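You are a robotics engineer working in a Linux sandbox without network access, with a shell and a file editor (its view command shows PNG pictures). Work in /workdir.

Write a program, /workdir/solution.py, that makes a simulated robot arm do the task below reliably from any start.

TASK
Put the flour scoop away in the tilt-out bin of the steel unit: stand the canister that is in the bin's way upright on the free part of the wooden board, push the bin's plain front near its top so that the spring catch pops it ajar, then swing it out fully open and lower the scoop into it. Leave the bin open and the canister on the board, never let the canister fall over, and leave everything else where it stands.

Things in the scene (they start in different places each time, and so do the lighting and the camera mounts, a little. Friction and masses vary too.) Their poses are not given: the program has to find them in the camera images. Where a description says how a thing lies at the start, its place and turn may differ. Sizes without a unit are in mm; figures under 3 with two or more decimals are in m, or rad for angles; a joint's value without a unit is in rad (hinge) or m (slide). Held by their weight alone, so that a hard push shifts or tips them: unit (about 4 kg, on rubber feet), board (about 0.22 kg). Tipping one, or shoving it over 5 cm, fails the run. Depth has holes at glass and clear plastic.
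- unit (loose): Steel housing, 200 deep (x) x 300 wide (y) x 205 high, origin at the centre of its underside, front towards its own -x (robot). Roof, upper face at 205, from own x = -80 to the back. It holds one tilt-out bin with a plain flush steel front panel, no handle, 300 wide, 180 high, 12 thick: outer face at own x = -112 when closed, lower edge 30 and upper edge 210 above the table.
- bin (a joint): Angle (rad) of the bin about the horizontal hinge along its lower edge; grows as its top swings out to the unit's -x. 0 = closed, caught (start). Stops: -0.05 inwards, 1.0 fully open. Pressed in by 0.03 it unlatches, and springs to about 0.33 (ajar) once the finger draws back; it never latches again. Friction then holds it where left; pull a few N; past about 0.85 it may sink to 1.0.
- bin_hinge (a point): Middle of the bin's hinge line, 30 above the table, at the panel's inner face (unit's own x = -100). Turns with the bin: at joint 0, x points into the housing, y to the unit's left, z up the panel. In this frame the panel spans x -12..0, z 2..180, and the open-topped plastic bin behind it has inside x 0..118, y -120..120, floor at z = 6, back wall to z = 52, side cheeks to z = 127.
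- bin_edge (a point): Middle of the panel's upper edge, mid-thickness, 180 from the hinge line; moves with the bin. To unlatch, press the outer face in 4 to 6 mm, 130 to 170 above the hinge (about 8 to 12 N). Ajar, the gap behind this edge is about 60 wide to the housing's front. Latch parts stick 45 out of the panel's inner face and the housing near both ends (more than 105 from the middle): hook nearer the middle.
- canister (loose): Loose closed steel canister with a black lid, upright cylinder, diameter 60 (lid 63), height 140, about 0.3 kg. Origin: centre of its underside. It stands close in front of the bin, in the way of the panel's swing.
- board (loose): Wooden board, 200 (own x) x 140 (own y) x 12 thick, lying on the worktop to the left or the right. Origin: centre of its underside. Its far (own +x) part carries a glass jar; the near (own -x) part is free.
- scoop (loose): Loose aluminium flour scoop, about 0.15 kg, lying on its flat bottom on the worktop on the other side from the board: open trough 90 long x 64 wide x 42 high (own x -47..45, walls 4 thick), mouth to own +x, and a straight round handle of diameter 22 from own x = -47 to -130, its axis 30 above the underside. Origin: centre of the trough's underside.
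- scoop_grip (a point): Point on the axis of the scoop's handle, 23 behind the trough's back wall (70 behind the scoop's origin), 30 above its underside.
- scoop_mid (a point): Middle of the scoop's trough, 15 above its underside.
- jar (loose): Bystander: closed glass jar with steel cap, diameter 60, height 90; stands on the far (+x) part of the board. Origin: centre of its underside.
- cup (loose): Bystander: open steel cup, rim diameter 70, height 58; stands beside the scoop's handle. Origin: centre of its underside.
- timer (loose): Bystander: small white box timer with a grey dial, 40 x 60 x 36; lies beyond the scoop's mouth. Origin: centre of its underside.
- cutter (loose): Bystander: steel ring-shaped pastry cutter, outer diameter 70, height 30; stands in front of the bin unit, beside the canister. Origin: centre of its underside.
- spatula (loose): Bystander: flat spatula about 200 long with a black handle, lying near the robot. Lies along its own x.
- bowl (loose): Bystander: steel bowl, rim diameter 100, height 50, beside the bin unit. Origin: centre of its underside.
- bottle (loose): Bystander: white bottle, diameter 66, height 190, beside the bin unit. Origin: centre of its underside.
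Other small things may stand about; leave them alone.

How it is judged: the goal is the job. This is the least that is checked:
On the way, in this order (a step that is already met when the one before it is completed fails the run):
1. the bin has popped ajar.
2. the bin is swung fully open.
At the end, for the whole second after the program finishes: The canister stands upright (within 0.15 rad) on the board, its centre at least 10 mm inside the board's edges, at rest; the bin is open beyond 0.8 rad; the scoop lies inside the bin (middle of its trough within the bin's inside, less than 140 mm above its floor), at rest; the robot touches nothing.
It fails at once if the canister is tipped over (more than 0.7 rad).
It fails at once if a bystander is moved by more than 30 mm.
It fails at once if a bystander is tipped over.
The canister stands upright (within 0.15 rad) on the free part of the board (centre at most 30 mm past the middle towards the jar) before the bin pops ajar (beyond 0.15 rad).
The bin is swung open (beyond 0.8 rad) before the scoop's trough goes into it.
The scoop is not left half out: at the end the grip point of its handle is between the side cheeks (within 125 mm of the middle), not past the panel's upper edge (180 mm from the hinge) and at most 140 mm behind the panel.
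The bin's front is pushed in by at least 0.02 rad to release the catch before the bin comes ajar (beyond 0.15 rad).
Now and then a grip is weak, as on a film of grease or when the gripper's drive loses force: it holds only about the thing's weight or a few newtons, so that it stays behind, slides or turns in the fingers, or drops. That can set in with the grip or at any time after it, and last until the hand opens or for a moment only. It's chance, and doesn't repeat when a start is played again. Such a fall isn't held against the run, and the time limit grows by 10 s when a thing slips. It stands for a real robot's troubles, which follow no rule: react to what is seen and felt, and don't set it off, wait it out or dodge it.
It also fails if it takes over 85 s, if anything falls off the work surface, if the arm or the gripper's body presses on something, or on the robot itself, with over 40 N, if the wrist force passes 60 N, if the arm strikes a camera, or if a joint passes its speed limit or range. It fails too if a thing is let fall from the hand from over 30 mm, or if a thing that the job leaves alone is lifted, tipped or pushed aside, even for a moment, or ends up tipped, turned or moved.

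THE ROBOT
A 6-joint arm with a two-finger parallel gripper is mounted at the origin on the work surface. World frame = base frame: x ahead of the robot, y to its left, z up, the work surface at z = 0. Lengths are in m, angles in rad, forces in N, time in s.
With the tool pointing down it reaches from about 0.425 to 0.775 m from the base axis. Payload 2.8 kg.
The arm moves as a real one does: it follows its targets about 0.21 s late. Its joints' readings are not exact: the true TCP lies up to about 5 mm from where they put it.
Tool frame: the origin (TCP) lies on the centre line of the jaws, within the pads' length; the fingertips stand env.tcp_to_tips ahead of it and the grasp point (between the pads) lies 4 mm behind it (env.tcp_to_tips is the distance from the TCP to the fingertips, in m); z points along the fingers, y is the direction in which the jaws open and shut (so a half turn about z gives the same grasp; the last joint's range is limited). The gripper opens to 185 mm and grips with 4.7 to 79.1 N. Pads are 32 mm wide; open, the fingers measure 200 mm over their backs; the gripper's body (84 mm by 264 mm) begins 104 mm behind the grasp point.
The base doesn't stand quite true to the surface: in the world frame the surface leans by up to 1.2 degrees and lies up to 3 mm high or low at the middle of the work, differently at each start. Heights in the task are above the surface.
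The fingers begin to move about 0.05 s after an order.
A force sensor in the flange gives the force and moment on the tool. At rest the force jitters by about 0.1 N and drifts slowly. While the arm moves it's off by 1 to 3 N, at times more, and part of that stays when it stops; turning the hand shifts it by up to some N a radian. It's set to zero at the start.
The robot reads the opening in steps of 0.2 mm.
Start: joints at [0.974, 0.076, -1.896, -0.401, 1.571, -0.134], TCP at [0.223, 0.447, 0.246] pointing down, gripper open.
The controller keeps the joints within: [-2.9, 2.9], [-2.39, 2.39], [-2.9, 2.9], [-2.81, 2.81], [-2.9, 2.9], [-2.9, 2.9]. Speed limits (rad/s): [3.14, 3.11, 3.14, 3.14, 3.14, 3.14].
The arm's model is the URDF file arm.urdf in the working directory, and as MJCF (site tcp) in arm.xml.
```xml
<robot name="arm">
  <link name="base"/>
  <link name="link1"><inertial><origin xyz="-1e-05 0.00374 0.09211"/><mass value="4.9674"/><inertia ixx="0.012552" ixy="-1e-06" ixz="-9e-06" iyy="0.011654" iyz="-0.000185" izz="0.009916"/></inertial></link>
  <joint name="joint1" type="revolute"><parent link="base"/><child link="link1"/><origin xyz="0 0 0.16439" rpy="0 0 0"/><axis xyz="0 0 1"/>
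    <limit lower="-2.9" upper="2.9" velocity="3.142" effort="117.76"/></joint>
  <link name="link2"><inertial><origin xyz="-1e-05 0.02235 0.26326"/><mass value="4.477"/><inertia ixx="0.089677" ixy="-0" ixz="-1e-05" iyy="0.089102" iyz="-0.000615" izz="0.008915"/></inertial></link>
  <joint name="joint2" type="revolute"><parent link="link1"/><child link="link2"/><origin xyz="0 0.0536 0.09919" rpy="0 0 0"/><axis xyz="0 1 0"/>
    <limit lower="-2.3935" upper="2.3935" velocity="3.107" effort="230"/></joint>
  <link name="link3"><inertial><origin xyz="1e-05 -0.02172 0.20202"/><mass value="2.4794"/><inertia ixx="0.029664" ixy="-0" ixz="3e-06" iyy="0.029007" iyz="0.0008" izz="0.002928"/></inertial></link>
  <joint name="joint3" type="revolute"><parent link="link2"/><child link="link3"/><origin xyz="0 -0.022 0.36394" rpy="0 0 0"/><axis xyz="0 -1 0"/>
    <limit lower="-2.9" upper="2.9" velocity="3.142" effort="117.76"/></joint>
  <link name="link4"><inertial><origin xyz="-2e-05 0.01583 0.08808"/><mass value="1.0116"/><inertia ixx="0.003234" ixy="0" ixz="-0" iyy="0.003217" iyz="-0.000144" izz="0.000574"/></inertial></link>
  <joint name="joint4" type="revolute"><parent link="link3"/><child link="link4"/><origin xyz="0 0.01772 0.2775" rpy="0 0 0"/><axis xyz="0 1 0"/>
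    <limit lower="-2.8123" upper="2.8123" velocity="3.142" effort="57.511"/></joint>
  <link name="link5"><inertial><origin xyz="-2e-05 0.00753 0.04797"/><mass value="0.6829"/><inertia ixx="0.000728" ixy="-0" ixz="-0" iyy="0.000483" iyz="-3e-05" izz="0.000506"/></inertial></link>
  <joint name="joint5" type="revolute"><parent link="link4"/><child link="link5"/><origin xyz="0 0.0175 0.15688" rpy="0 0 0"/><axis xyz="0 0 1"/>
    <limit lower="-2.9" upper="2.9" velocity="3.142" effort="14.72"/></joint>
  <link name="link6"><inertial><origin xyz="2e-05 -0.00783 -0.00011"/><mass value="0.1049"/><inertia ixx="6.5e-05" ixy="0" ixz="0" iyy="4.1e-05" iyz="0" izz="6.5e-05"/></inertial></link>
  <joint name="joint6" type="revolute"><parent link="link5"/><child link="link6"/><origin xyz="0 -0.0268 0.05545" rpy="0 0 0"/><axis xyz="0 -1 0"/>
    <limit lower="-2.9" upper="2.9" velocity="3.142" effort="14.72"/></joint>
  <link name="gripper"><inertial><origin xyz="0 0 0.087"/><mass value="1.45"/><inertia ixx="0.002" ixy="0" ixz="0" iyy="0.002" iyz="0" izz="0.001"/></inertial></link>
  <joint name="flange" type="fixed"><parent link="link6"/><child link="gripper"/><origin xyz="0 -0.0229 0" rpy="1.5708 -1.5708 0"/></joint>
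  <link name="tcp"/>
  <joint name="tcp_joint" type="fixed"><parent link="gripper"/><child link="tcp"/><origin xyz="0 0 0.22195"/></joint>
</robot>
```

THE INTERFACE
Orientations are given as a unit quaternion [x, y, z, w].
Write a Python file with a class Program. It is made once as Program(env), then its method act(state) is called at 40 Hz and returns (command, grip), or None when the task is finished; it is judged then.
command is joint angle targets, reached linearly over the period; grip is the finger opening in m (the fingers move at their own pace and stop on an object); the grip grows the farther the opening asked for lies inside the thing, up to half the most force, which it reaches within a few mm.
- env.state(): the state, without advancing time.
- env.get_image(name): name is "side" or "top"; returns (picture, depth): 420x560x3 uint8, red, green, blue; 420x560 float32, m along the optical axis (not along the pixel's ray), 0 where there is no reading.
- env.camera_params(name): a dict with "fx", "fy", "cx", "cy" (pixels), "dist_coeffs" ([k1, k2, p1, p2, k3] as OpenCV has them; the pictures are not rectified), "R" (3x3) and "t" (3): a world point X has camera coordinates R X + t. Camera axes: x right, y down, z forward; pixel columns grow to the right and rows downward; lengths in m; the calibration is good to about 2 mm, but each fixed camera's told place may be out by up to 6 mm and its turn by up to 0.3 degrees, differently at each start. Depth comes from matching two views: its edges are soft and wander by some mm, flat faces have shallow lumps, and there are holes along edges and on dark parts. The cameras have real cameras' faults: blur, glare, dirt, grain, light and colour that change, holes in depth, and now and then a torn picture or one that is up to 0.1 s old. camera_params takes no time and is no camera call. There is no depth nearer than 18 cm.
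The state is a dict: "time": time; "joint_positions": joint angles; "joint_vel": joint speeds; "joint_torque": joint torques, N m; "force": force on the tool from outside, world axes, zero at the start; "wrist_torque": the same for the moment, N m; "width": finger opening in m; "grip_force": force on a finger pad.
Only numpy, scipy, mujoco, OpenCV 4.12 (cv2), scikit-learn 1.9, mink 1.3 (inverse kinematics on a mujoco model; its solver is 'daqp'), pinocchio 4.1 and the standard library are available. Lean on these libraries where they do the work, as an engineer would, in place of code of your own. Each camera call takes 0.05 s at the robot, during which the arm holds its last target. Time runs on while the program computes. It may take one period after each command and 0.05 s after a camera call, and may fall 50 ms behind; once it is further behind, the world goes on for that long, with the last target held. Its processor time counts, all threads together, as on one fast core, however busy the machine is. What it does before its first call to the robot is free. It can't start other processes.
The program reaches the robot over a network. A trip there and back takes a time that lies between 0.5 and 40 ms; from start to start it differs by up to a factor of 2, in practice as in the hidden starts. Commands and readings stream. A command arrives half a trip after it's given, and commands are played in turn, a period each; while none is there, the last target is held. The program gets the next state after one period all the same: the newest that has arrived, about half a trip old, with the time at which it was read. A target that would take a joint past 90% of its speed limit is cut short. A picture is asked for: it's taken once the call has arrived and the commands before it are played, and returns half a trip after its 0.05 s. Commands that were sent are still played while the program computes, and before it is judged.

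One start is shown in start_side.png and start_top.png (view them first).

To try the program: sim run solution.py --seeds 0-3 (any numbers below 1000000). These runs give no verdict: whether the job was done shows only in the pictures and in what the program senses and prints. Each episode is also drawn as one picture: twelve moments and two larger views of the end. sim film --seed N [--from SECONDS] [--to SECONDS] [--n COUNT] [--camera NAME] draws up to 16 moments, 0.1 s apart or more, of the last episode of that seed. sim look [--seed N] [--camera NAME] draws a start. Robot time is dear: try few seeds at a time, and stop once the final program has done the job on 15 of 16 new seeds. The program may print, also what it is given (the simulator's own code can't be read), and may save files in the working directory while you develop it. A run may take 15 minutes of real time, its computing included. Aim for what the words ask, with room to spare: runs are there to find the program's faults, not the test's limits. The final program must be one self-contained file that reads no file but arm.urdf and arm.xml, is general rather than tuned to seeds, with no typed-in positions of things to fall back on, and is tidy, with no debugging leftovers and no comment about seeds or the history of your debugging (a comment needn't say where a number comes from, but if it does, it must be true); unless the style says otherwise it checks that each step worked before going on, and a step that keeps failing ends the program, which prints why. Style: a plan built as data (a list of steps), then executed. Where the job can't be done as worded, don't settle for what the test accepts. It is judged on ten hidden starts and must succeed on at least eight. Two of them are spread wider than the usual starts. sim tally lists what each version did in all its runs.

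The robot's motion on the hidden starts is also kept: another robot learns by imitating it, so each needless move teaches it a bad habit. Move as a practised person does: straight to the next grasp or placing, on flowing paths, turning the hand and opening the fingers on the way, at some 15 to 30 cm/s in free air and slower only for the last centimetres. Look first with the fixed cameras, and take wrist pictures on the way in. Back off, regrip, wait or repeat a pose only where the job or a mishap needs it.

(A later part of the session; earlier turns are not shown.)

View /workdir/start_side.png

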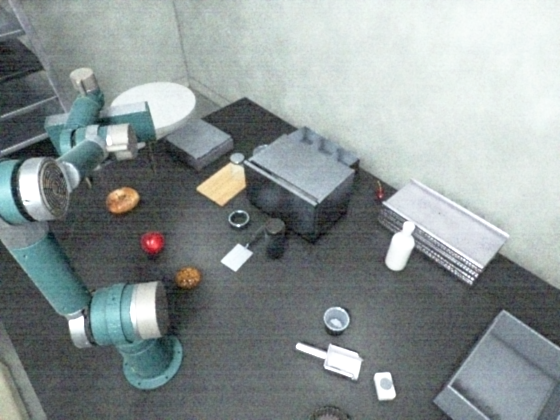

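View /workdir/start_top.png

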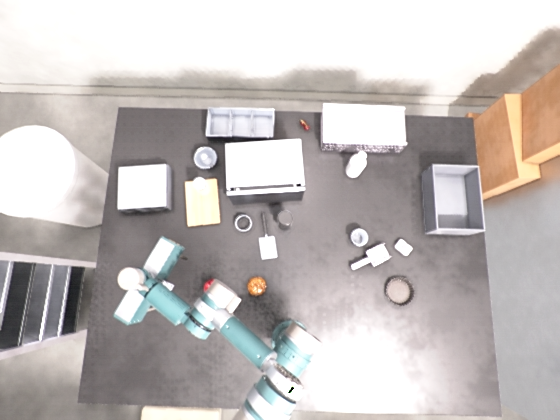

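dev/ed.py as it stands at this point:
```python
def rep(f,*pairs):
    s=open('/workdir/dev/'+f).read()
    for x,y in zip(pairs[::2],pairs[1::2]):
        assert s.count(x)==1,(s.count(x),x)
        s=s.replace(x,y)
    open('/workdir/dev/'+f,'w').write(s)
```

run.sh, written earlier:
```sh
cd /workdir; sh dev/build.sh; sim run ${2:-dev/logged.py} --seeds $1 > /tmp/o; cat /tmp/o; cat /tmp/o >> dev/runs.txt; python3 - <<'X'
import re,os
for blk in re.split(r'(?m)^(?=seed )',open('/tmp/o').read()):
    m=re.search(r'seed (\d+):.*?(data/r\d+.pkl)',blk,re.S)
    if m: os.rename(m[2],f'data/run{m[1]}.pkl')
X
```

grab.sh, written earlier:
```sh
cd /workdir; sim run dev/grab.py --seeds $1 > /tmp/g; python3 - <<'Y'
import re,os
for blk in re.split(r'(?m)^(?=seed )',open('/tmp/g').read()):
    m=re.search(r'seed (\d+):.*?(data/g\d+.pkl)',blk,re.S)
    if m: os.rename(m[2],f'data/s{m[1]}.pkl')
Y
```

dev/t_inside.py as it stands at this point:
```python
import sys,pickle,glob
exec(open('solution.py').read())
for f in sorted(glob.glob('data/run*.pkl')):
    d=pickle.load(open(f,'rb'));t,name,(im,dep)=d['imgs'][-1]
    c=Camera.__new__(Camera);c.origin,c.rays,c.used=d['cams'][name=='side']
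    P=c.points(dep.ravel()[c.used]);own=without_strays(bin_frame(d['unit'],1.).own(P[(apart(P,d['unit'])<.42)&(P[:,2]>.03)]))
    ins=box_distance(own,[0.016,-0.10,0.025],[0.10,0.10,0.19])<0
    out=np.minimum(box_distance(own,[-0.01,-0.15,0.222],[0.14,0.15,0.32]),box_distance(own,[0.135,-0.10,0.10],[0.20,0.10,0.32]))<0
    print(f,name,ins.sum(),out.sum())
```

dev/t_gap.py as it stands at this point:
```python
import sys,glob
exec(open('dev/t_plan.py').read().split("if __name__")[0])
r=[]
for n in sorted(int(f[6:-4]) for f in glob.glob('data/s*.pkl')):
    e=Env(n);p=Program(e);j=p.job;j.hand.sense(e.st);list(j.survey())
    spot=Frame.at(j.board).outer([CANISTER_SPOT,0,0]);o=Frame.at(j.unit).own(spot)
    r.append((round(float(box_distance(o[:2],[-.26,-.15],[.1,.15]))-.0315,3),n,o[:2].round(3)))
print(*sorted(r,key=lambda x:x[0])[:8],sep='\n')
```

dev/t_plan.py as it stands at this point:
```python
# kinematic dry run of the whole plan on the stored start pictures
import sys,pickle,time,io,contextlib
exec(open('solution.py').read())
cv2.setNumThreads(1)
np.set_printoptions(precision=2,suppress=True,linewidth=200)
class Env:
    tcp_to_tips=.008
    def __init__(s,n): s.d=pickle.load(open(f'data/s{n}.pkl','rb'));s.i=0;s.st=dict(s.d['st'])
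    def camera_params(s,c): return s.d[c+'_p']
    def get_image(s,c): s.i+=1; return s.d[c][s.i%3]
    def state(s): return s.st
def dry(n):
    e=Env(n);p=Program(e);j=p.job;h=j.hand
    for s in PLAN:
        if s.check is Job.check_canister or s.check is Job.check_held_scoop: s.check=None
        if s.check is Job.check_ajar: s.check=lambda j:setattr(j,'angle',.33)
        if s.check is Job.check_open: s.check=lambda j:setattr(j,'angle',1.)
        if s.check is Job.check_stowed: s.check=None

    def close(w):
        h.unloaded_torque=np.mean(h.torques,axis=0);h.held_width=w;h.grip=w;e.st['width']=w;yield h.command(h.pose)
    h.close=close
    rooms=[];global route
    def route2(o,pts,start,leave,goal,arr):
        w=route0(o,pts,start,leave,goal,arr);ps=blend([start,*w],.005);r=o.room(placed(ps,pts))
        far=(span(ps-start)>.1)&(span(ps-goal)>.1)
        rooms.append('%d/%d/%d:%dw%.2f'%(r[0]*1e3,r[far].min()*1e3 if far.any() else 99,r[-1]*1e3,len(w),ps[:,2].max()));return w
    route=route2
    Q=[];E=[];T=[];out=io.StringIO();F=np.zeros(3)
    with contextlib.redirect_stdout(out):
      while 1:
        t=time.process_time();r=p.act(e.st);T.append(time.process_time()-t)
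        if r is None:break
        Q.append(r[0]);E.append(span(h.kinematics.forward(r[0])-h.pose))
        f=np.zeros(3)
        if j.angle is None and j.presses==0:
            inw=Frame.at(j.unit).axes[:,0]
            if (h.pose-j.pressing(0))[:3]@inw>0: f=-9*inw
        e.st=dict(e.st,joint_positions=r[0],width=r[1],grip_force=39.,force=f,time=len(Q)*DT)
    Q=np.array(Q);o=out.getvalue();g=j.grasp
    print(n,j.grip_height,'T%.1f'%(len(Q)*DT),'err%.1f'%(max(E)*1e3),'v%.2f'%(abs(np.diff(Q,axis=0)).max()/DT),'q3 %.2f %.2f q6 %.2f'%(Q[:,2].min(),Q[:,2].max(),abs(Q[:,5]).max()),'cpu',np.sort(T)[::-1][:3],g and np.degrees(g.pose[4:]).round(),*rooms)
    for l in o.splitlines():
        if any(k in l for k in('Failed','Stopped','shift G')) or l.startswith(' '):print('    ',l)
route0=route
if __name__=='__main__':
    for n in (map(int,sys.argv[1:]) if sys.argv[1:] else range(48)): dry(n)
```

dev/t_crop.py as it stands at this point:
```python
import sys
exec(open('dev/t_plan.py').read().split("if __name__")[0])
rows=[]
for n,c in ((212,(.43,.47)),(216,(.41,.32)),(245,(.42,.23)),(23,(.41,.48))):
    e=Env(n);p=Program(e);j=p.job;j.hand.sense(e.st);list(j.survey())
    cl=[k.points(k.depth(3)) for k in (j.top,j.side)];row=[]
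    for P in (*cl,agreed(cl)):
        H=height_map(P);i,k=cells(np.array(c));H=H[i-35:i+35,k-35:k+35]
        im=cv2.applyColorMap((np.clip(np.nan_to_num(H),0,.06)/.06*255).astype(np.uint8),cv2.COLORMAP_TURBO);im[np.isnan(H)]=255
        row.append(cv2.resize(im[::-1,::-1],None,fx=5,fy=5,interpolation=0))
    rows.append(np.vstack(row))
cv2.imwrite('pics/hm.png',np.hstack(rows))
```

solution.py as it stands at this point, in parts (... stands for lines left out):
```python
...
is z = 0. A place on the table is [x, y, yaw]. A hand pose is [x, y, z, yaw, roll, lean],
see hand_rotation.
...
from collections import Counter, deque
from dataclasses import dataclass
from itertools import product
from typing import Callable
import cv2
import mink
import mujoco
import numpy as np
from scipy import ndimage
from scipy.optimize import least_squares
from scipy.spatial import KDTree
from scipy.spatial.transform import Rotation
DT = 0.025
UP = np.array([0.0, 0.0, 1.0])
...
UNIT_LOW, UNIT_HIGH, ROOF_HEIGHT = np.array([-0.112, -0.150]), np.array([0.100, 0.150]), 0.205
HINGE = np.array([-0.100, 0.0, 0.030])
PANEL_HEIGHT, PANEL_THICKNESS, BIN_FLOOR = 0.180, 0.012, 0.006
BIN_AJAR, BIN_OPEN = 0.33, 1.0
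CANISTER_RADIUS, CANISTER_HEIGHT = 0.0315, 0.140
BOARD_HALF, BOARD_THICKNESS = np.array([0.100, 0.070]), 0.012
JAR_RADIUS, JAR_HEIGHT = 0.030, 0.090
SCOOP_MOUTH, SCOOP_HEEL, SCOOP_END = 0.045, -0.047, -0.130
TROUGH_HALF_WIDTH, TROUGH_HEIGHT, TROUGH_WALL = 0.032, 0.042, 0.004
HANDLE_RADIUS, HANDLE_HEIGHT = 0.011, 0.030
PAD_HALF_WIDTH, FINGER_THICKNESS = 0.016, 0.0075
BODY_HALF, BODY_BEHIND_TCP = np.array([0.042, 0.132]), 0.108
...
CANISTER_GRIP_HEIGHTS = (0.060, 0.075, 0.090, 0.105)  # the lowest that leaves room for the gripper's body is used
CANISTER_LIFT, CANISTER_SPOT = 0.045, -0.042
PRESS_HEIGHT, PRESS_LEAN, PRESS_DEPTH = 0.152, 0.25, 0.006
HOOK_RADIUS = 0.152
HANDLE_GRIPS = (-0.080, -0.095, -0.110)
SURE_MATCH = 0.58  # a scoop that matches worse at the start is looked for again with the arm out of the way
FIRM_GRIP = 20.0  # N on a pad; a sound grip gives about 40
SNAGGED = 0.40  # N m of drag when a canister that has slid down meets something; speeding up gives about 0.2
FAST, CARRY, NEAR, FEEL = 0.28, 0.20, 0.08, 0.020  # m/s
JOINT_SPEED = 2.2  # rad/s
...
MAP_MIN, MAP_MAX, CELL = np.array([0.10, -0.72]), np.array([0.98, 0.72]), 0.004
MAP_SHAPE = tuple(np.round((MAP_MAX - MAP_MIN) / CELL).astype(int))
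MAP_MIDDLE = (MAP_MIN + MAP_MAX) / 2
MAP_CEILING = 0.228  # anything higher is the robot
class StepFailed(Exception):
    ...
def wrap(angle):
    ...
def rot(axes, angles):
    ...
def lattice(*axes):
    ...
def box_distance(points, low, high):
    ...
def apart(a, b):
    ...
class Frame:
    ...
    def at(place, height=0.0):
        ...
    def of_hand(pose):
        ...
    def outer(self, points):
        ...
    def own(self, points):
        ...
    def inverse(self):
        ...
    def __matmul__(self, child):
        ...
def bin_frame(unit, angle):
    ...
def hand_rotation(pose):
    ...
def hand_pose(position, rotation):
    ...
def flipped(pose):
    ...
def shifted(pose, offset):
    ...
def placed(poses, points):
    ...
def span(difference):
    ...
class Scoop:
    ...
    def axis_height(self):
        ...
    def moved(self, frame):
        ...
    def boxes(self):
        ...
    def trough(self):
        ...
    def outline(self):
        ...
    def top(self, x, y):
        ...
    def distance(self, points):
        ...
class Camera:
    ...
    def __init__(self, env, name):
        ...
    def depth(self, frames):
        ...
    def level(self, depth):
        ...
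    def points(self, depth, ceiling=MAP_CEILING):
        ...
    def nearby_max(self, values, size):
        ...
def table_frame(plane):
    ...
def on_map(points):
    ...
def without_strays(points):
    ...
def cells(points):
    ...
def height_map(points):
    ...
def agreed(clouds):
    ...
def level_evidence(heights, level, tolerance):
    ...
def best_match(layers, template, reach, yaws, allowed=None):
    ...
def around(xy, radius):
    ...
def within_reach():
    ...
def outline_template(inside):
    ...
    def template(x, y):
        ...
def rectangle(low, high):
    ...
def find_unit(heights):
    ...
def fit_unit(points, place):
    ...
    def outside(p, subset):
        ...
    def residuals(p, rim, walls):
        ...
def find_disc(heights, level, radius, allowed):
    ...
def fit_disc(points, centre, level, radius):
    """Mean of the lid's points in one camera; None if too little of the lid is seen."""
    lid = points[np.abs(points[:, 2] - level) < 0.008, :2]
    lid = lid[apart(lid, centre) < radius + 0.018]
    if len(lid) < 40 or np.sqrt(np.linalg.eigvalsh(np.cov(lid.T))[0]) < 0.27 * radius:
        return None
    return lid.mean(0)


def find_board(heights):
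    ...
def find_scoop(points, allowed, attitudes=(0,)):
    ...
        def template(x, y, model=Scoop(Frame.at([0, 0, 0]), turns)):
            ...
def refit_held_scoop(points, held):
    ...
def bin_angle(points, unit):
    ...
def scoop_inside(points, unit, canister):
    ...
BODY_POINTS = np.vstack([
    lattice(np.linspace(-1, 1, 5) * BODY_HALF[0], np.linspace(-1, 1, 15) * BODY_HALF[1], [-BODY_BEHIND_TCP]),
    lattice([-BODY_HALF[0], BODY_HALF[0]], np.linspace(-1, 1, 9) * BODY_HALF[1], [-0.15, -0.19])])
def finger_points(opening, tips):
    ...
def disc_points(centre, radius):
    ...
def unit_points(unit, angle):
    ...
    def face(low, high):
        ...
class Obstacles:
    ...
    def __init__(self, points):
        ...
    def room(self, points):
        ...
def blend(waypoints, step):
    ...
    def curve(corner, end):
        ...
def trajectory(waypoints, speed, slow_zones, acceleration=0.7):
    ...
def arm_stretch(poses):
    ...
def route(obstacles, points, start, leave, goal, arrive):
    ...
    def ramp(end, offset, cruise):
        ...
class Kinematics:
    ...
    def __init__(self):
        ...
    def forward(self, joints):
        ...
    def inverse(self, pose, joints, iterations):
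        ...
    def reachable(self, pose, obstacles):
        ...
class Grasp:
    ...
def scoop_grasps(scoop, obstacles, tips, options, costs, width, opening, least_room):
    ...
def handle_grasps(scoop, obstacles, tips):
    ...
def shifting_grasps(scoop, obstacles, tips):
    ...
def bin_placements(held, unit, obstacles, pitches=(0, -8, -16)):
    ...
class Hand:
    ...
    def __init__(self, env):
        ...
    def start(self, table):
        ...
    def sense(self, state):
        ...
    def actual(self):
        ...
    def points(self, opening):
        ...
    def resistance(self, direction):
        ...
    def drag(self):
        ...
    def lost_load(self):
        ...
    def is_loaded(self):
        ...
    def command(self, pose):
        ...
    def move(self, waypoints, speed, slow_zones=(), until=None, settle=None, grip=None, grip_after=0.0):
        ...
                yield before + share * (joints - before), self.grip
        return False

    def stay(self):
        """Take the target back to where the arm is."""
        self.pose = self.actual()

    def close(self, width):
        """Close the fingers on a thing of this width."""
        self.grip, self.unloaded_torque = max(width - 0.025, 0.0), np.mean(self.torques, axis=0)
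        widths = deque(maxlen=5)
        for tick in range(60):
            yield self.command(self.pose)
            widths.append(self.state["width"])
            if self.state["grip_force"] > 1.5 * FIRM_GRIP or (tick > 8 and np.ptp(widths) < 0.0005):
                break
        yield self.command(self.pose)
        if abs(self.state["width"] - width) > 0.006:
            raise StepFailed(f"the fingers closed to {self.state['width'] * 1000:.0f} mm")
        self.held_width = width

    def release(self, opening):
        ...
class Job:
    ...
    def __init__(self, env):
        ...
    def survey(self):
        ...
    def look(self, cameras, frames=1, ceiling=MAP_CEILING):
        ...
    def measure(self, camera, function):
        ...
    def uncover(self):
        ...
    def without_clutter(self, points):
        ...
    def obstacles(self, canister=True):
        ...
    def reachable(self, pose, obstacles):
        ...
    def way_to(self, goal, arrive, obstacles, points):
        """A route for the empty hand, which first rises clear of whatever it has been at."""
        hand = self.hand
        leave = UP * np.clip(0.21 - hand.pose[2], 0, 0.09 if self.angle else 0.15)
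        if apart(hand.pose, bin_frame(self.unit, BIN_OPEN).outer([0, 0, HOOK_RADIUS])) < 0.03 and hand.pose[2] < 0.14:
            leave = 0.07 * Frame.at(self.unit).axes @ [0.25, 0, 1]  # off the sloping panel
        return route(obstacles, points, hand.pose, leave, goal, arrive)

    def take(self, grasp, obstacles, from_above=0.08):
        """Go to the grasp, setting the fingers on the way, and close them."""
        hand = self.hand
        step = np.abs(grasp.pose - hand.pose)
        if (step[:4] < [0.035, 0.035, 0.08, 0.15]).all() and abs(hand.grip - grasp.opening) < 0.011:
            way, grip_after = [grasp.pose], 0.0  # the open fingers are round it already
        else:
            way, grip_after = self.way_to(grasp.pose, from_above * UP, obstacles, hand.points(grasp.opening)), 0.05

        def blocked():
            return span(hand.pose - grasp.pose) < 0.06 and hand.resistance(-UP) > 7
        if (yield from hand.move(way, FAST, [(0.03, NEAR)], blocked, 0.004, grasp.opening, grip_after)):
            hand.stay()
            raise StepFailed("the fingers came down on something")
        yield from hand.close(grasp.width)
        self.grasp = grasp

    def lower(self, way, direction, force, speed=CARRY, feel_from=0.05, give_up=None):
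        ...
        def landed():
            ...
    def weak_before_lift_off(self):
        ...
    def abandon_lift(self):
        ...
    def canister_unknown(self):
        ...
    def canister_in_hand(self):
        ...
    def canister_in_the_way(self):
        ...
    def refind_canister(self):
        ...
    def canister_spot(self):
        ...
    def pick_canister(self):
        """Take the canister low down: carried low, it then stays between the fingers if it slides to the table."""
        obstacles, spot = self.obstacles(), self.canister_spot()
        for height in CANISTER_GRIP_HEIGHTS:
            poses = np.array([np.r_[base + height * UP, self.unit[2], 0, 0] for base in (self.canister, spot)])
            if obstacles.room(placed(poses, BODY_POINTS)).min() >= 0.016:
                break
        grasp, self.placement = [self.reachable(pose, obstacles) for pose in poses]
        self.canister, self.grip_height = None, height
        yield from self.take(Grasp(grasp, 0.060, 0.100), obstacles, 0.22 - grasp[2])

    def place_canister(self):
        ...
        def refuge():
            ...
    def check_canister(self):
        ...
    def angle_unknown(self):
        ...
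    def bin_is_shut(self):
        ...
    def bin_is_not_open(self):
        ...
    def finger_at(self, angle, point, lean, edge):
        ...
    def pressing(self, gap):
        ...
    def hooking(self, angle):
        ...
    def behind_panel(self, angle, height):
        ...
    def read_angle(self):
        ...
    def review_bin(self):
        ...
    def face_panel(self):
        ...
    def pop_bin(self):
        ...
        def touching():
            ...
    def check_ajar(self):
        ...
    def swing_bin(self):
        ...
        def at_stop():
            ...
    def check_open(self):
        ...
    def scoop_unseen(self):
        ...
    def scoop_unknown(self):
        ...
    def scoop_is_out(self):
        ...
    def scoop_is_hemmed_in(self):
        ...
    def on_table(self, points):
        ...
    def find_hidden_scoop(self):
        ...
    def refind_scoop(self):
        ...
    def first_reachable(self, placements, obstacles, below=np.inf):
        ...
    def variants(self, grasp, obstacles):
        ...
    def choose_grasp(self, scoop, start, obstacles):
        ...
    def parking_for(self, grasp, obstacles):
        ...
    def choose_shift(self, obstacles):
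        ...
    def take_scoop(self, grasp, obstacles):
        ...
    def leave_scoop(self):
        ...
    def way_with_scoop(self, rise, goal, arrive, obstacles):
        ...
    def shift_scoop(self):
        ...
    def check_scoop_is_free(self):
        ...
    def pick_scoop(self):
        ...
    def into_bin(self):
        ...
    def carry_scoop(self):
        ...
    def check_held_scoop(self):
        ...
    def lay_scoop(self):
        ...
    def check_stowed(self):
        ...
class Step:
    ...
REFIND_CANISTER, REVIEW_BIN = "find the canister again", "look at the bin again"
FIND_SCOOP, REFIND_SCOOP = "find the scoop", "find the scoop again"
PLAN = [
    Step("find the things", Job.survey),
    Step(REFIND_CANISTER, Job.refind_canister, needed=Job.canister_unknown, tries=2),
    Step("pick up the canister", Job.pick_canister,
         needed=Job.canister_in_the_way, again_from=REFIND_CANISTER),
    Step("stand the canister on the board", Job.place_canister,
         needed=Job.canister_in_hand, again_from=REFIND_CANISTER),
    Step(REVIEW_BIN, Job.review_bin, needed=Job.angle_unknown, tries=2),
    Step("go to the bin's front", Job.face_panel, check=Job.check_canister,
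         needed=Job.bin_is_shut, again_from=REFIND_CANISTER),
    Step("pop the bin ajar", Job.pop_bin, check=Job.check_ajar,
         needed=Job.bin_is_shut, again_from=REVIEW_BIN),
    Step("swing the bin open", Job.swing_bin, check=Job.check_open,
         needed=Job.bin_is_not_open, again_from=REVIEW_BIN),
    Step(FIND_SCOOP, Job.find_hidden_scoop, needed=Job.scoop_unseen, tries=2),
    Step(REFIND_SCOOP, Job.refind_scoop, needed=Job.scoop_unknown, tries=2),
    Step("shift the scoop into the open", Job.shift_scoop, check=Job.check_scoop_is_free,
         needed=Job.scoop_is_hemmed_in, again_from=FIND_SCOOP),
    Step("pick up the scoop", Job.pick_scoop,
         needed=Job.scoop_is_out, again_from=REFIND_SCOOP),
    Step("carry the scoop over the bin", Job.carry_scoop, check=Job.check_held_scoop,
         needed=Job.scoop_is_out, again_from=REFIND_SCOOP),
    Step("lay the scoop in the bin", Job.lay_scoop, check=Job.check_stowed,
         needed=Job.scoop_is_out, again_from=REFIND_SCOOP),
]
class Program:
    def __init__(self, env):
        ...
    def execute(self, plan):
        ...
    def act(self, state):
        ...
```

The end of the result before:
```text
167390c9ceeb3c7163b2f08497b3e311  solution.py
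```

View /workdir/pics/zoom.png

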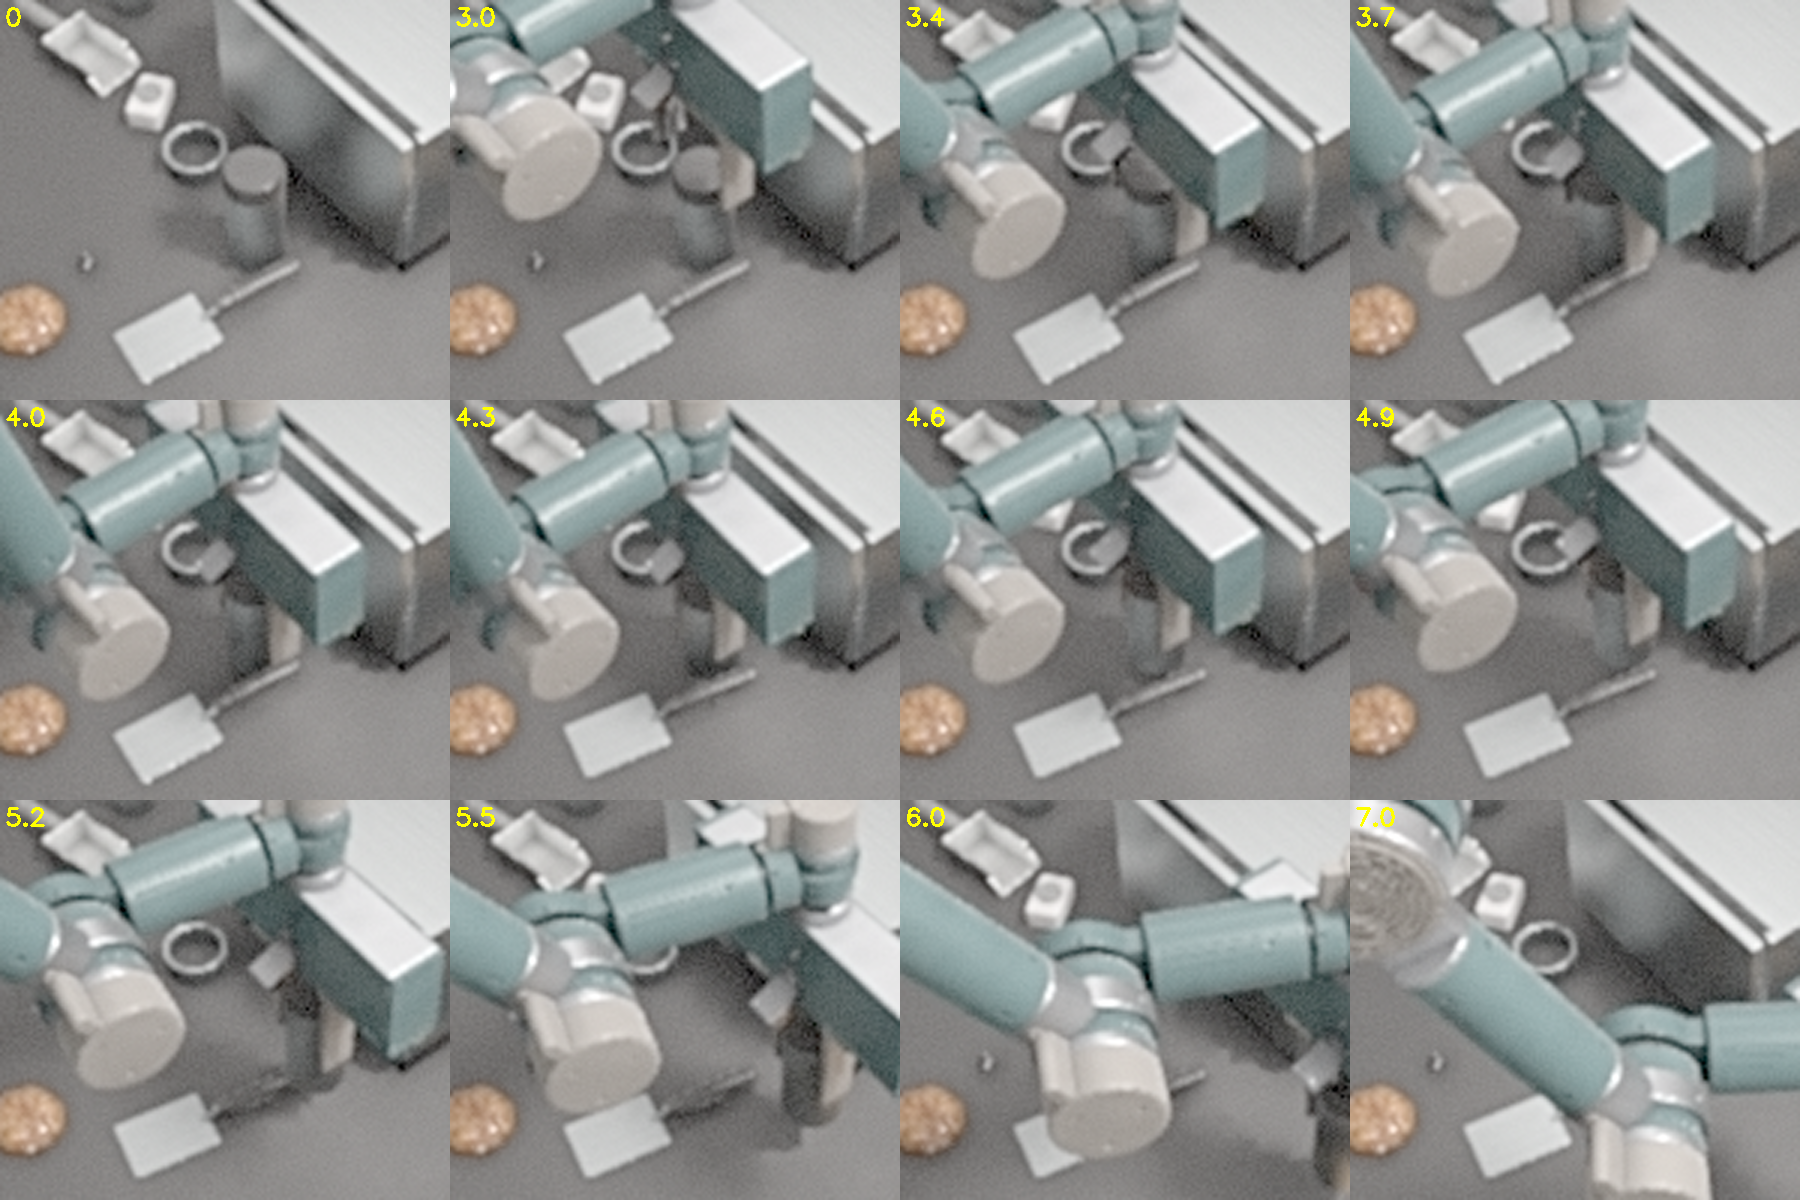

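```bash
cd /workdir && cp solution.py dev/v19.py && python3 - <<'X'
import sys,re;sys.path.insert(0,'dev')
from ed import rep
rep('d_run.py','''    def close(self, width):''','''    def centre(self, width):
        """Bring the fingers gently up to a thing, and give way to the one that touches first so as not to shove it."""
        sideways, across, _ = hand_rotation(self.pose).T
        for opening in np.arange(width + 0.020, width - 0.004, -0.001):
            self.grip = opening
            yield self.command(self.pose)
            slack = self.state["width"] - width
            moment = (self.torques[-1] - self.torques[0]) @ sideways
            if slack < 0.003:
                return
            if abs(moment) > 0.08:
                self.grip = self.state["width"]
                offset = np.sign(moment) * (slack - 0.001) / 2 * across
                yield from self.move([shifted(self.pose, offset)], NEAR, settle=0.0015)
                return

    def close(self, width):''',
'def take(self, grasp, obstacles, from_above=0.08):','def take(self, grasp, obstacles, from_above=0.08, by_touch=False):',
'''        yield from hand.close(grasp.width)
        self.grasp = grasp
''','''        if by_touch:
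            yield from hand.centre(grasp.width)
        yield from hand.close(grasp.width)
        self.grasp = Grasp(hand.pose, grasp.width, grasp.opening)
''','obstacles, 0.22 - grasp[2])','obstacles, 0.22 - grasp[2], by_touch=True)')
X
sh dev/run.sh 110,306; sim tally | tail -1
cat > dev/t_close.py <<'X'
import sys,pickle
exec(open('solution.py').read())
np.set_printoptions(precision=1,suppress=True,linewidth=200)
K=Kinematics()
for s in sys.argv[1:]:
    d=pickle.load(open(f'data/run{s}.pkl','rb'));L=d['log'];K.table=Frame(d['rot'],d['off'])
    i0=next(i for i,l in enumerate(L) if i>60 and abs(l[1][1]-.08)<1e-6);p0=L[i0][2];R=hand_rotation(p0)
    print(s,'t cmd width gripF moment | cmd offset, actual offset (tool axes)')
    for st,r,p in L[i0-2:i0+48]:
        print('%.2f %.1f %.1f %4.1f %5.2f'%(st['time'],r[1]*1e3,st['width']*1e3,st['grip_force'],-(st['wrist_torque']-L[i0][0]['wrist_torque'])@R[:,0]),(p-p0)[:3]@R*1e3,(K.forward(st['joint_positions'])-p0)[:3]@R*1e3)
X
python3 dev/t_close.py 110 306
```

```text
seed 110: ran (26.67 s, 0.47 s of it while the program computed)
  peaks (forces smoothed over 0.04 s; joint_speed as a share of its limit): {'wrist_N': 11.73, 'joint_speed': 0.47}
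  printed:
    Done: the canister is on the board and the scoop lies in the open bin.
    data/r1799225901415787401.pkl
seed 306: ran (26.63 s, 0.48 s of it while the program computed)
  peaks (forces smoothed over 0.04 s; joint_speed as a share of its limit): {'wrist_N': 12.6, 'joint_speed': 0.49}
  printed:
    Done: the canister is on the board and the scoop lies in the open bin.
    data/r1799225901414232700.pkl
seed 110 drawn, picture: /workdir/pics/film_185_110.png
seed 306 drawn, picture: /workdir/pics/film_185_306.png
2 run
The program as it stands hasn't run.
110 t cmd width gripF moment | cmd offset, actual offset (tool axes)
3.78 100.0 100.0  0.0 -0.02 [0. 0. 0.] [ 0.3  0.8 -4.7]
3.81 100.0 100.0  0.0  0.02 [0. 0. 0.] [ 0.3  0.8 -3.9]
3.83 80.0 100.0  0.0  0.00 [0. 0. 0.] [ 0.4  0.8 -3.3]
3.86 79.0 100.0  0.0 -0.01 [0. 0. 0.] [ 0.4  0.8 -2.9]
3.88 78.0 100.0  0.0  0.01 [0. 0. 0.] [ 0.5  0.8 -2.5]
3.91 77.0 99.4  0.0  0.00 [0. 0. 0.] [ 0.5  0.7 -2.2]
3.93 76.0 96.9  0.0 -0.01 [0. 0. 0.] [ 0.6  0.7 -2. ]
3.96 75.0 93.7  0.0 -0.00 [0. 0. 0.] [ 0.6  0.6 -1.8]
3.98 74.0 89.7  0.0  0.00 [0. 0. 0.] [ 0.6  0.6 -1.6]
4.01 73.0 85.5  0.0  0.01 [0. 0. 0.] [ 0.6  0.6 -1.5]
4.03 72.0 81.3  0.0  0.01 [0. 0. 0.] [ 0.6  0.6 -1.3]
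4.06 78.5 78.5  0.3 -0.15 [ 0.  -0.6 -0. ] [ 0.6  0.4 -1.2]
4.08 78.5 76.3  0.3 -0.13 [ 0.  -1.3 -0. ] [ 0.6  0.4 -1.1]
4.11 78.5 74.6  0.4 -0.24 [ 0.  -2.6  0. ] [ 0.6  0.3 -1. ]
4.13 78.5 75.0  0.0  0.03 [-0.  -4.3  0. ] [ 0.5  0.4 -0.9]
4.16 78.5 76.5  0.0 -0.01 [-0.  -6.1  0. ] [ 0.5  0.4 -0.8]
4.18 78.5 77.3  0.0  0.01 [ 0.  -7.3  0. ] [ 0.4  0.4 -0.7]
4.21 78.5 77.8  0.0  0.02 [-0.  -8.2  0. ] [ 0.4  0.4 -0.5]
4.23 78.5 78.0  0.0  0.06 [ 0.  -8.7  0. ] [ 0.3  0.3 -0.4]
4.26 78.5 78.2  0.0  0.06 [ 0.  -8.7  0. ] [ 0.2 -0.  -0.3]
4.28 78.5 78.3  0.0  0.03 [ 0.  -8.7  0. ] [-0.  -0.6 -0.2]
4.31 78.5 78.3  0.0 -0.00 [ 0.  -8.7  0. ] [-0.3 -1.4 -0. ]
4.33 78.5 78.5  0.0 -0.04 [ 0.  -8.7  0. ] [-0.5 -2.3  0.1]
4.36 78.5 78.5  0.0 -0.06 [ 0.  -8.7  0. ] [-0.8 -3.2  0.2]
4.38 78.5 78.5  0.0 -0.06 [ 0.  -8.7  0. ] [-1.  -4.1  0.4]
4.41 78.5 78.5  0.0 -0.08 [ 0.  -8.7  0. ] [-1.2 -4.9  0.5]
4.43 78.5 78.5  0.0 -0.07 [ 0.  -8.7  0. ] [-1.4 -5.6  0.5]
4.46 78.5 78.5  0.0 -0.05 [ 0.  -8.7  0. ] [-1.6 -6.2  0.6]
4.48 78.5 78.5  0.0 -0.04 [ 0.  -8.7  0. ] [-1.7 -6.7  0.6]
4.51 78.5 78.5  0.0 -0.05 [ 0.  -8.7  0. ] [-1.6 -7.1  0.6]
4.53 78.5 78.5  0.0 -0.04 [ 0.  -8.7  0. ] [-1.4 -7.4  0.4]
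4.56 78.5 78.5  0.0 -0.05 [ 0.  -8.7  0. ] [-1.1 -7.7  0.3]
4.58 35.0 78.5  0.0 -0.04 [ 0.  -8.7  0. ] [-0.8 -7.9  0.1]
4.61 35.0 78.5  0.0 -0.05 [ 0.  -8.7  0. ] [-0.6 -8.1  0. ]
4.63 35.0 78.5  0.0 -0.03 [ 0.  -8.7  0. ] [-0.4 -8.3 -0. ]
4.66 35.0 77.8  0.0 -0.04 [ 0.  -8.7  0. ] [-0.3 -8.4 -0. ]
4.68 35.0 75.5  0.0 -0.03 [ 0.  -8.7  0. ] [-0.3 -8.5 -0. ]
4.71 35.0 72.1  0.0 -0.04 [ 0.  -8.7  0. ] [-0.2 -8.6 -0. ]
4.73 35.0 68.3  0.0 -0.05 [ 0.  -8.7  0. ] [-0.2 -8.6 -0. ]
4.76 35.0 64.0  2.8  0.67 [ 0.  -8.7  0. ] [-0.2 -8.6 -0. ]
4.78 35.0 59.8 15.7 -1.04 [ 0.  -8.7  0. ] [-0.2 -8.8 -0. ]
4.81 35.0 59.5 39.6  0.15 [ 0.  -8.7  0. ] [-0.1 -8.7 -0. ]
4.83 35.0 59.5 39.5  0.11 [ 0.  -8.7 -0.6] [-0.1 -8.8 -0. ]
4.86 35.0 59.5 39.5  0.16 [ 0.  -8.7 -1.4] [-0.1 -8.8 -0. ]
4.88 35.0 59.5 39.5  0.15 [ 0.  -8.7 -2.6] [-0.1 -8.8 -0. ]
4.91 35.0 59.5 39.5  0.15 [ 0.  -8.7 -4.3] [-0.1 -8.8 -0. ]
4.93 35.0 59.5 39.5  0.16 [ 0.  -8.7 -6.5] [-0.1 -8.8 -0. ]
4.96 35.0 59.5 39.6  0.18 [ 0.  -8.7 -9.1] [-0.1 -8.8 -0. ]
4.98 35.0 59.5 39.6  0.19 [  0.   -8.7 -12.1] [-0.  -8.8  0. ]
5.01 35.0 59.5 39.6  0.15 [  0.   -8.7 -15.6] [-0.  -8.8 -0. ]
306 t cmd width gripF moment | cmd offset, actual offset (tool axes)
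3.92 100.0 100.0  0.0 -0.01 [0. 0. 0.] [ 1.1  1.  -4.8]
3.95 100.0 100.0  0.0  0.00 [0. 0. 0.] [ 1.1  1.  -4. ]
3.98 80.0 100.0  0.0  0.00 [0. 0. 0.] [ 1.   1.  -3.4]
4.00 79.0 100.0  0.0 -0.00 [0. 0. 0.] [ 1.   1.  -2.9]
4.03 78.0 100.0  0.0 -0.01 [0. 0. 0.] [ 1.   0.9 -2.5]
4.05 77.0 99.7  0.0 -0.01 [0. 0. 0.] [ 1.   0.9 -2.2]
4.08 76.0 97.9  0.0 -0.01 [0. 0. 0.] [ 1.   0.9 -2. ]
4.10 75.0 94.9  0.0 -0.01 [0. 0. 0.] [ 1.   0.9 -1.8]
4.12 74.0 91.0  0.0 -0.01 [0. 0. 0.] [ 0.9  0.9 -1.6]
4.15 73.0 87.0  0.0 -0.01 [0. 0. 0.] [ 0.9  0.9 -1.4]
4.17 72.0 82.7  0.0  0.00 [0. 0. 0.] [ 0.9  0.9 -1.3]
4.20 71.0 79.3  0.0 -0.00 [0. 0. 0.] [ 0.8  0.9 -1.2]
4.22 77.0 77.0  1.6 -0.59 [-0.  -0.6  0. ] [ 0.8  0.8 -1. ]
4.25 77.0 75.1  0.8 -0.33 [ 0.  -1.3 -0. ] [ 0.8  0.7 -1. ]
4.28 77.0 73.8  0.7 -0.40 [ 0.  -2.6 -0. ] [ 0.8  0.6 -0.9]
4.30 77.0 73.1  0.0  0.05 [-0.  -4.3  0. ] [ 0.8  0.7 -0.9]
4.33 77.0 74.6  0.0 -0.03 [-0.  -5.8  0. ] [ 0.8  0.7 -0.8]
4.35 77.0 75.7  0.0  0.04 [ 0. -7. -0.] [ 0.7  0.7 -0.7]
4.38 77.0 76.2  0.0  0.03 [ 0.  -7.6  0. ] [ 0.6  0.5 -0.6]
4.40 77.0 76.5  0.0  0.04 [-0. -8.  0.] [ 0.5  0.2 -0.4]
4.42 77.0 76.7  0.0  0.05 [-0. -8.  0.] [ 0.2 -0.3 -0.3]
4.45 77.0 76.8  0.0  0.05 [-0. -8.  0.] [-0.1 -1.  -0.1]
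4.47 77.0 76.8  0.0  0.01 [-0. -8.  0.] [-0.5 -1.7  0.1]
4.50 77.0 77.0  0.0 -0.00 [-0. -8.  0.] [-0.8 -2.6  0.3]
4.53 77.0 77.0  0.0 -0.01 [-0. -8.  0.] [-1.2 -3.4  0.6]
4.55 77.0 77.0  0.0 -0.01 [-0. -8.  0.] [-1.6 -4.1  0.8]
4.58 77.0 77.0  0.0 -0.00 [-0. -8.  0.] [-1.8 -4.8  0.9]
4.60 77.0 77.0  0.0 -0.01 [-0. -8.  0.] [-1.8 -5.5  0.9]
4.62 77.0 77.0  0.0 -0.00 [-0. -8.  0.] [-1.6 -6.   0.8]
4.65 77.0 77.0  0.0 -0.01 [-0. -8.  0.] [-1.4 -6.5  0.6]
4.67 77.0 77.0  0.0 -0.00 [-0. -8.  0.] [-1.2 -6.8  0.5]
4.70 35.0 77.0  0.0 -0.00 [-0. -8.  0.] [-1.  -7.1  0.4]
4.72 35.0 77.0  0.0  0.00 [-0. -8.  0.] [-0.8 -7.4  0.3]
4.75 35.0 77.0  0.0  0.01 [-0. -8.  0.] [-0.7 -7.5  0.3]
4.78 35.0 76.7  0.0  0.01 [-0. -8.  0.] [-0.6 -7.7  0.2]
4.80 35.0 74.8  0.0  0.00 [-0. -8.  0.] [-0.5 -7.8  0.1]
4.83 35.0 71.8  0.0  0.01 [-0. -8.  0.] [-0.4 -7.9  0.1]
4.85 35.0 68.1  0.0  0.01 [-0. -8.  0.] [-0.4 -7.9  0.1]
4.88 35.0 64.0  2.4  1.27 [-0. -8.  0.] [-0.3 -7.8  0.1]
4.90 35.0 59.8 18.3 -0.73 [-0. -8.  0.] [-0.3 -8.   0.1]
4.92 35.0 59.5 39.5  0.05 [-0. -8.  0.] [-0.3 -8.   0.1]
4.95 35.0 59.5 39.5  0.21 [-0.  -8.  -0.6] [-0.3 -8.   0.1]
4.97 35.0 59.5 39.5  0.25 [-0.  -8.  -1.4] [-0.3 -8.   0.1]
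5.00 35.0 59.5 39.5  0.24 [-0.  -8.  -2.6] [-0.2 -8.   0.1]
5.03 35.0 59.5 39.5  0.24 [-0.  -8.  -4.3] [-0.2 -8.   0.1]
5.05 35.0 59.5 39.5  0.24 [ 0.  -8.  -6.5] [-0.2 -8.   0.1]
5.08 35.0 59.5 39.5  0.23 [-0.  -8.  -9.1] [-0.2 -8.   0.1]
5.10 35.0 59.5 39.5  0.22 [ -0.   -8.  -12.1] [-0.2 -8.   0.1]
5.12 35.0 59.5 39.5  0.18 [ -0.   -8.  -15.6] [-0.2 -8.   0.1]
5.15 35.0 59.5 39.5 -0.02 [ -0.   -8.  -19.5] [-0.3 -8.   0.1]
```

```bash
cd /workdir && sim tally dev/logged.py | tail -2; cat > dev/t_bias.py <<'X'
import sys,pickle,glob
exec(open('solution.py').read())
for f in sorted(glob.glob('data/run*.pkl')):
    L=pickle.load(open(f,'rb'))['log']
    i0=next(i for i,l in enumerate(L) if i>80 and l[1][1]<.085);R=hand_rotation(L[i0][2])
    for st,r,p in L[i0:i0+40]:
        m=-(st['wrist_torque']-L[i0][0]['wrist_torque'])@R[:,0]
        if abs(m)>.1: print(f,'canister is left of hand by >= %.1f mm'%(-np.sign(m)*(st['width']-.0595)*500),'at y %.2f'%p[1]);break
X
python3 dev/t_bias.py
```

```text
version 19, solution.py: 16 runs, on seeds 400-415; peak wrist force 14 N, highest fall 1 mm, largest shift of a thing to be left alone 0 mm
version 20, dev/logged.py as it stands: 2 runs, on seeds 110,306; peak wrist force 13 N, highest fall 1 mm, largest shift of a thing to be left alone 3 mm
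data/run0.pkl canister is left of hand by >= 3.9 mm at y 0.04
data/run1.pkl canister is left of hand by >= -0.2 mm at y 0.02
data/run11.pkl canister is left of hand by >= 0.1 mm at y -0.14
data/run110.pkl canister is left of hand by >= 9.5 mm at y 0.04
data/run116.pkl canister is left of hand by >= -0.1 mm at y -0.04
data/run14.pkl canister is left of hand by >= 2.4 mm at y 0.02
data/run2.pkl canister is left of hand by >= 1.6 mm at y -0.10
data/run212.pkl canister is left of hand by >= 1.6 mm at y 0.00
data/run216.pkl canister is left of hand by >= 4.7 mm at y 0.10
data/run22.pkl canister is left of hand by >= 4.7 mm at y 0.12
data/run24.pkl canister is left of hand by >= 0.0 mm at y -0.07
data/run245.pkl canister is left of hand by >= 7.0 mm at y 0.04
data/run3.pkl canister is left of hand by >= 7.0 mm at y 0.08
data/run306.pkl canister is left of hand by >= 8.7 mm at y 0.04
data/run308.pkl canister is left of hand by >= 1.6 mm at y -0.17
data/run39.pkl canister is left of hand by >= 6.2 mm at y -0.12
data/run42.pkl canister is left of hand by >= 3.9 mm at y -0.02
data/run5.pkl canister is left of hand by >= 4.7 mm at y 0.06
data/run7.pkl canister is left of hand by >= 6.2 mm at y 0.03
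data/run9.pkl canister is left of hand by >= 0.1 mm at y -0.08
```

```bash
cd /workdir && sh dev/grab.sh 110,306; cat > dev/t_lid.py <<'X'
import sys,glob
exec(open('dev/t_plan.py').read().split("if __name__")[0])
np.set_printoptions(precision=1)
fd,fu=fit_disc,fit_unit;rec={}
def fit_disc(p,c,l,r):
    x=fd(p,c,l,r);rec['l'].append(x);rec['c']=c
    q=p[apart(p,c)<.06];rec['p'].append(q.copy());return x
def fit_unit(p,c):
    x=fu(p,c);rec['u'].append(x);return x
D={}
for n in sorted(int(f[6:-4]) for f in glob.glob('data/s*.pkl')):
    rec=dict(l=[],u=[],p=[]);e=Env(n);j=Program(e).job;j.hand.sense(e.st);list(j.survey());rec['o']=[j.top.origin,j.side.origin];rec['can']=j.canister;D[n]=rec
pickle.dump(D,open('data/lids.pkl','wb'))
ok=[r for r in D.values() if all(l is not None for l in r['l'])]
dl=np.array([r['l'][0]-r['l'][1] for r in ok])*1e3;du=np.array([(r['u'][0]-r['u'][1])[:2] for r in ok])*1e3
print(len(ok),len(D),'cams',D[0]['o'],'lid top-side',dl.mean(0),dl.std(0),'unit',du.mean(0),du.std(0),'lid-unit',(dl-du).mean(0),(dl-du).std(0))
ims=[]
for n in (110,306,3,245):
    r=D[n];col=[]
    for p in r['p']:
        im=np.zeros((360,360,3),np.uint8);p=p[p[:,2]>.05];p=p[np.argsort(p[:,2])]
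        c=cv2.applyColorMap((np.clip((p[:,2]-.1)/.05,0,1)*255).astype(np.uint8)[:,None],cv2.COLORMAP_TURBO)[:,0]
        px=lambda a:(int(180-(a[1]-r['can'][1])*3000),int(180-(a[0]-r['can'][0])*3000))
        for a,k in zip(p,c): cv2.circle(im,px(a),3,k.tolist(),-1)
        cv2.circle(im,(180,180),95,(255,255,255),1);col.append(im)
    ims.append(np.vstack(col))
cv2.imwrite('pics/hm.png',np.hstack(ims))
X
OMP_NUM_THREADS=1 python3 dev/t_lid.py
```

View /workdir/pics/hm.png

```text
100 100 cams [array([0.2, 0.1, 1.5]), array([-0. , -0.5,  1.1])] lid top-side [2.  4.9] [6.1 5.7] unit [-0.6  0.8] [6.  5.7] lid-unit [2.6 4. ] [2.1 2.5]
```

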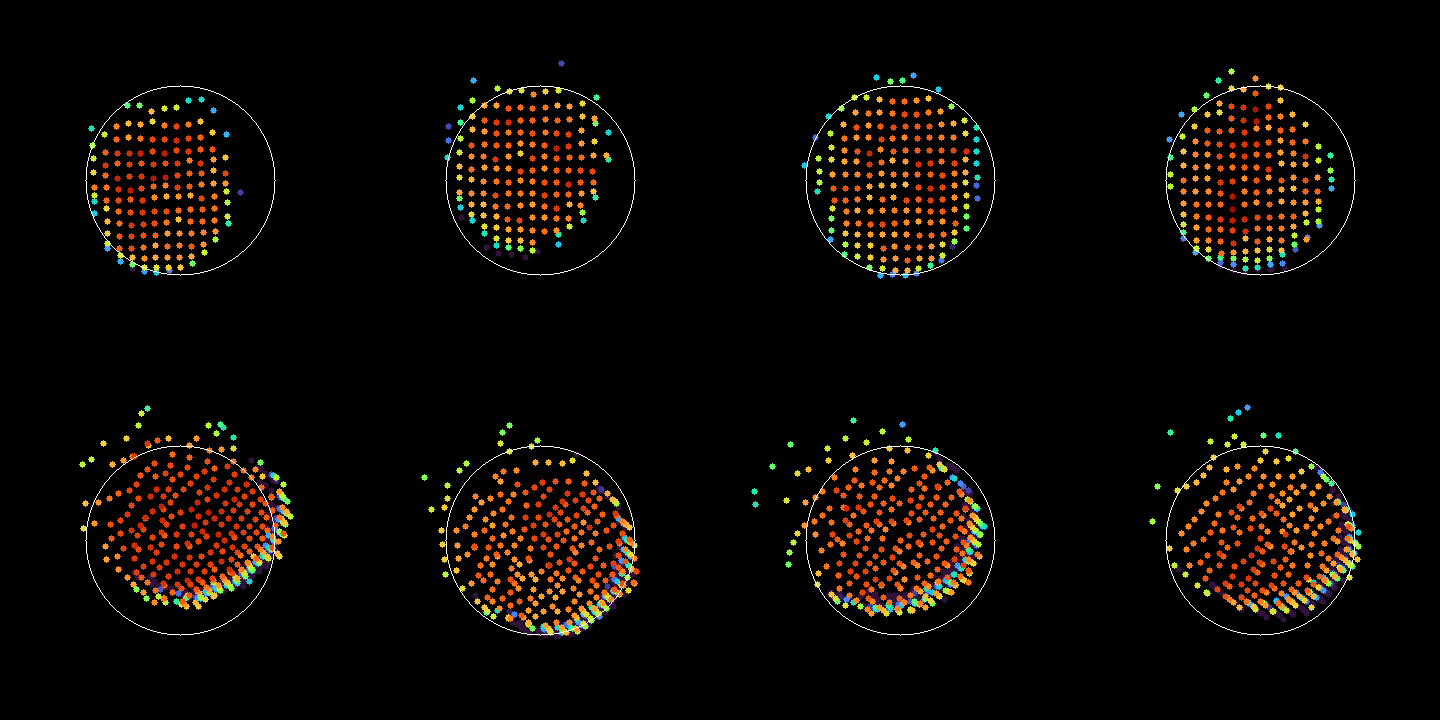

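```bash
cd /workdir && cat > dev/t_lid2.py <<'X'
import pickle
exec(open('solution.py').read())
np.set_printoptions(precision=1,suppress=True)
D=pickle.load(open('data/lids.pkl','rb'))
def sel(p,c): l=p[np.abs(p[:,2]-.14)<.008,:2];return l[apart(l,c)<.0495]
def hull(l):
    m=cv2.moments(cv2.convexHull((l*1e3).astype(np.float32)));return np.array([m['m10'],m['m01']])/m['m00']/1e3
E=dict(mean=lambda l:l.mean(0),cells=lambda l:np.unique(np.round(l/.005),axis=0).mean(0)*.005,hull=hull,
 dens=lambda l:np.average(l,axis=0,weights=1/KDTree(l).query_ball_point(l,.005,return_length=True)),
 circ=lambda l:np.array(cv2.minEnclosingCircle((l*1e3).astype(np.float32))[0])/1e3)
for k,f in E.items():
    a=np.array([[f(sel(p,r['c'])) for p in r['p']] for r in D.values()])*1e3
    du=np.array([(r['u'][0]-r['u'][1])[:2] for r in D.values()])*1e3;old=np.array([r['can'][:2] for r in D.values()])*1e3
    d=a[:,0]-a[:,1]
    print(k,'top-side',d.mean(0),'minus unit',(d-du).mean(0),(d-du).std(0),'moves estimate',(a.mean(1)-old).mean(0))
X
python3 dev/t_lid2.py
```

```text
mean top-side [2.  4.9] minus unit [2.6 4. ] [2.1 2.5] moves estimate [0. 0.]
cells top-side [0.6 3. ] minus unit [1.2 2.2] [2.1 2.5] moves estimate [1.1 0.8]
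hull top-side [0.1 2.1] minus unit [0.7 1.2] [2.1 2.5] moves estimate [1.6 1.2]
dens top-side [-0.1  1.8] minus unit [0.5 1. ] [2.2 2.5] moves estimate [1.8 1.3]
circ top-side [-0.   2.1] minus unit [0.6 1.3] [2.6 3.3] moves estimate [1.8 1.3]
```

```bash
cd /workdir && python3 - <<'X'
import sys,re;sys.path.insert(0,'dev')
from ed import rep
rep('b_perc.py','"""Mean of the lid\'s points in one camera;','"""Centre of the lid\'s outline in one camera;','''    return lid.mean(0)
''','''    moments = cv2.moments(cv2.convexHull(lid.astype(np.float32)))
    return np.array([moments["m10"], moments["m01"]]) / moments["m00"]
''')
rep('d_run.py','np.arange(width + 0.020, width - 0.004, -0.001)','np.arange(width + 0.024, width - 0.004, -0.001)',
'if slack < 0.003:','if slack < 0.005:',
'''                offset = np.sign(moment) * (slack - 0.001) / 2 * across
''','''                offset = np.sign(moment) * (slack - 0.003) / 2 * across  # the fingers run on a little
''','NEAR, settle=0.0015)','NEAR, settle=0.002)')
X
sh dev/run.sh 110,306; sim tally dev/logged.py | tail -1; python3 dev/t_close.py 110 306 | awk '$5+0>0.09||$5+0<-0.09||NF<8||/cmd/' | awk '$4<30' | cut -c1-60
export OMP_NUM_THREADS=1 OPENBLAS_NUM_THREADS=1; python3 dev/t_plan.py 110 306 116 308 $(seq 0 47) $(seq 200 247) > /tmp/d 2>&1; wc -l /tmp/d; grep -vE "^[0-9]+ 0.[0-9]+ T" /tmp/d | cut -c1-180; awk 'length>120' solution.py
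```

```text
seed 110: ran (26.65 s, 0.45 s of it while the program computed)
  peaks (forces smoothed over 0.04 s; joint_speed as a share of its limit): {'wrist_N': 11.72, 'joint_speed': 0.48}
  printed:
    Done: the canister is on the board and the scoop lies in the open bin.
    data/r1799226015343772718.pkl
seed 306: ran (26.83 s, 0.45 s of it while the program computed)
  peaks (forces smoothed over 0.04 s; joint_speed as a share of its limit): {'wrist_N': 13.09, 'joint_speed': 0.49}
  printed:
    Done: the canister is on the board and the scoop lies in the open bin.
    data/r1799226015334918692.pkl
seed 110 drawn, picture: /workdir/pics/film_189_110.png
seed 306 drawn, picture: /workdir/pics/film_189_306.png
2 run
version 21, dev/logged.py as it stands: 2 runs, on seeds 110,306; peak wrist force 13 N, highest fall 1 mm, largest shift of a thing to be left alone 2 mm
4.17 73.8 73.8  0.2 -0.14 [ 0.  -0.5 -0. ] [ 0.4  0.4 -0.7]
4.20 73.8 72.8  0.4 -0.22 [ 0.  -1.3 -0. ] [ 0.4  0.3 -0.6]
4.22 73.8 71.8  0.4 -0.18 [-0.  -2.6  0. ] [ 0.4  0.3 -0.6]
4.33 74.1 74.1  0.9 -0.50 [ 0.  -0.5 -0. ] [ 0.6  0.8 -0.6]
4.35 74.1 73.1  0.8 -0.41 [ 0.  -1.3 -0. ] [ 0.6  0.7 -0.5]
4.38 74.1 72.1  0.8 -0.44 [-0.  -2.6  0. ] [ 0.6  0.6 -0.5]
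4.95 35.0 61.1  1.2  0.18 [ 0.  -5.6  0. ] [-0.4 -5.6  0.1]
100 /tmp/d
```

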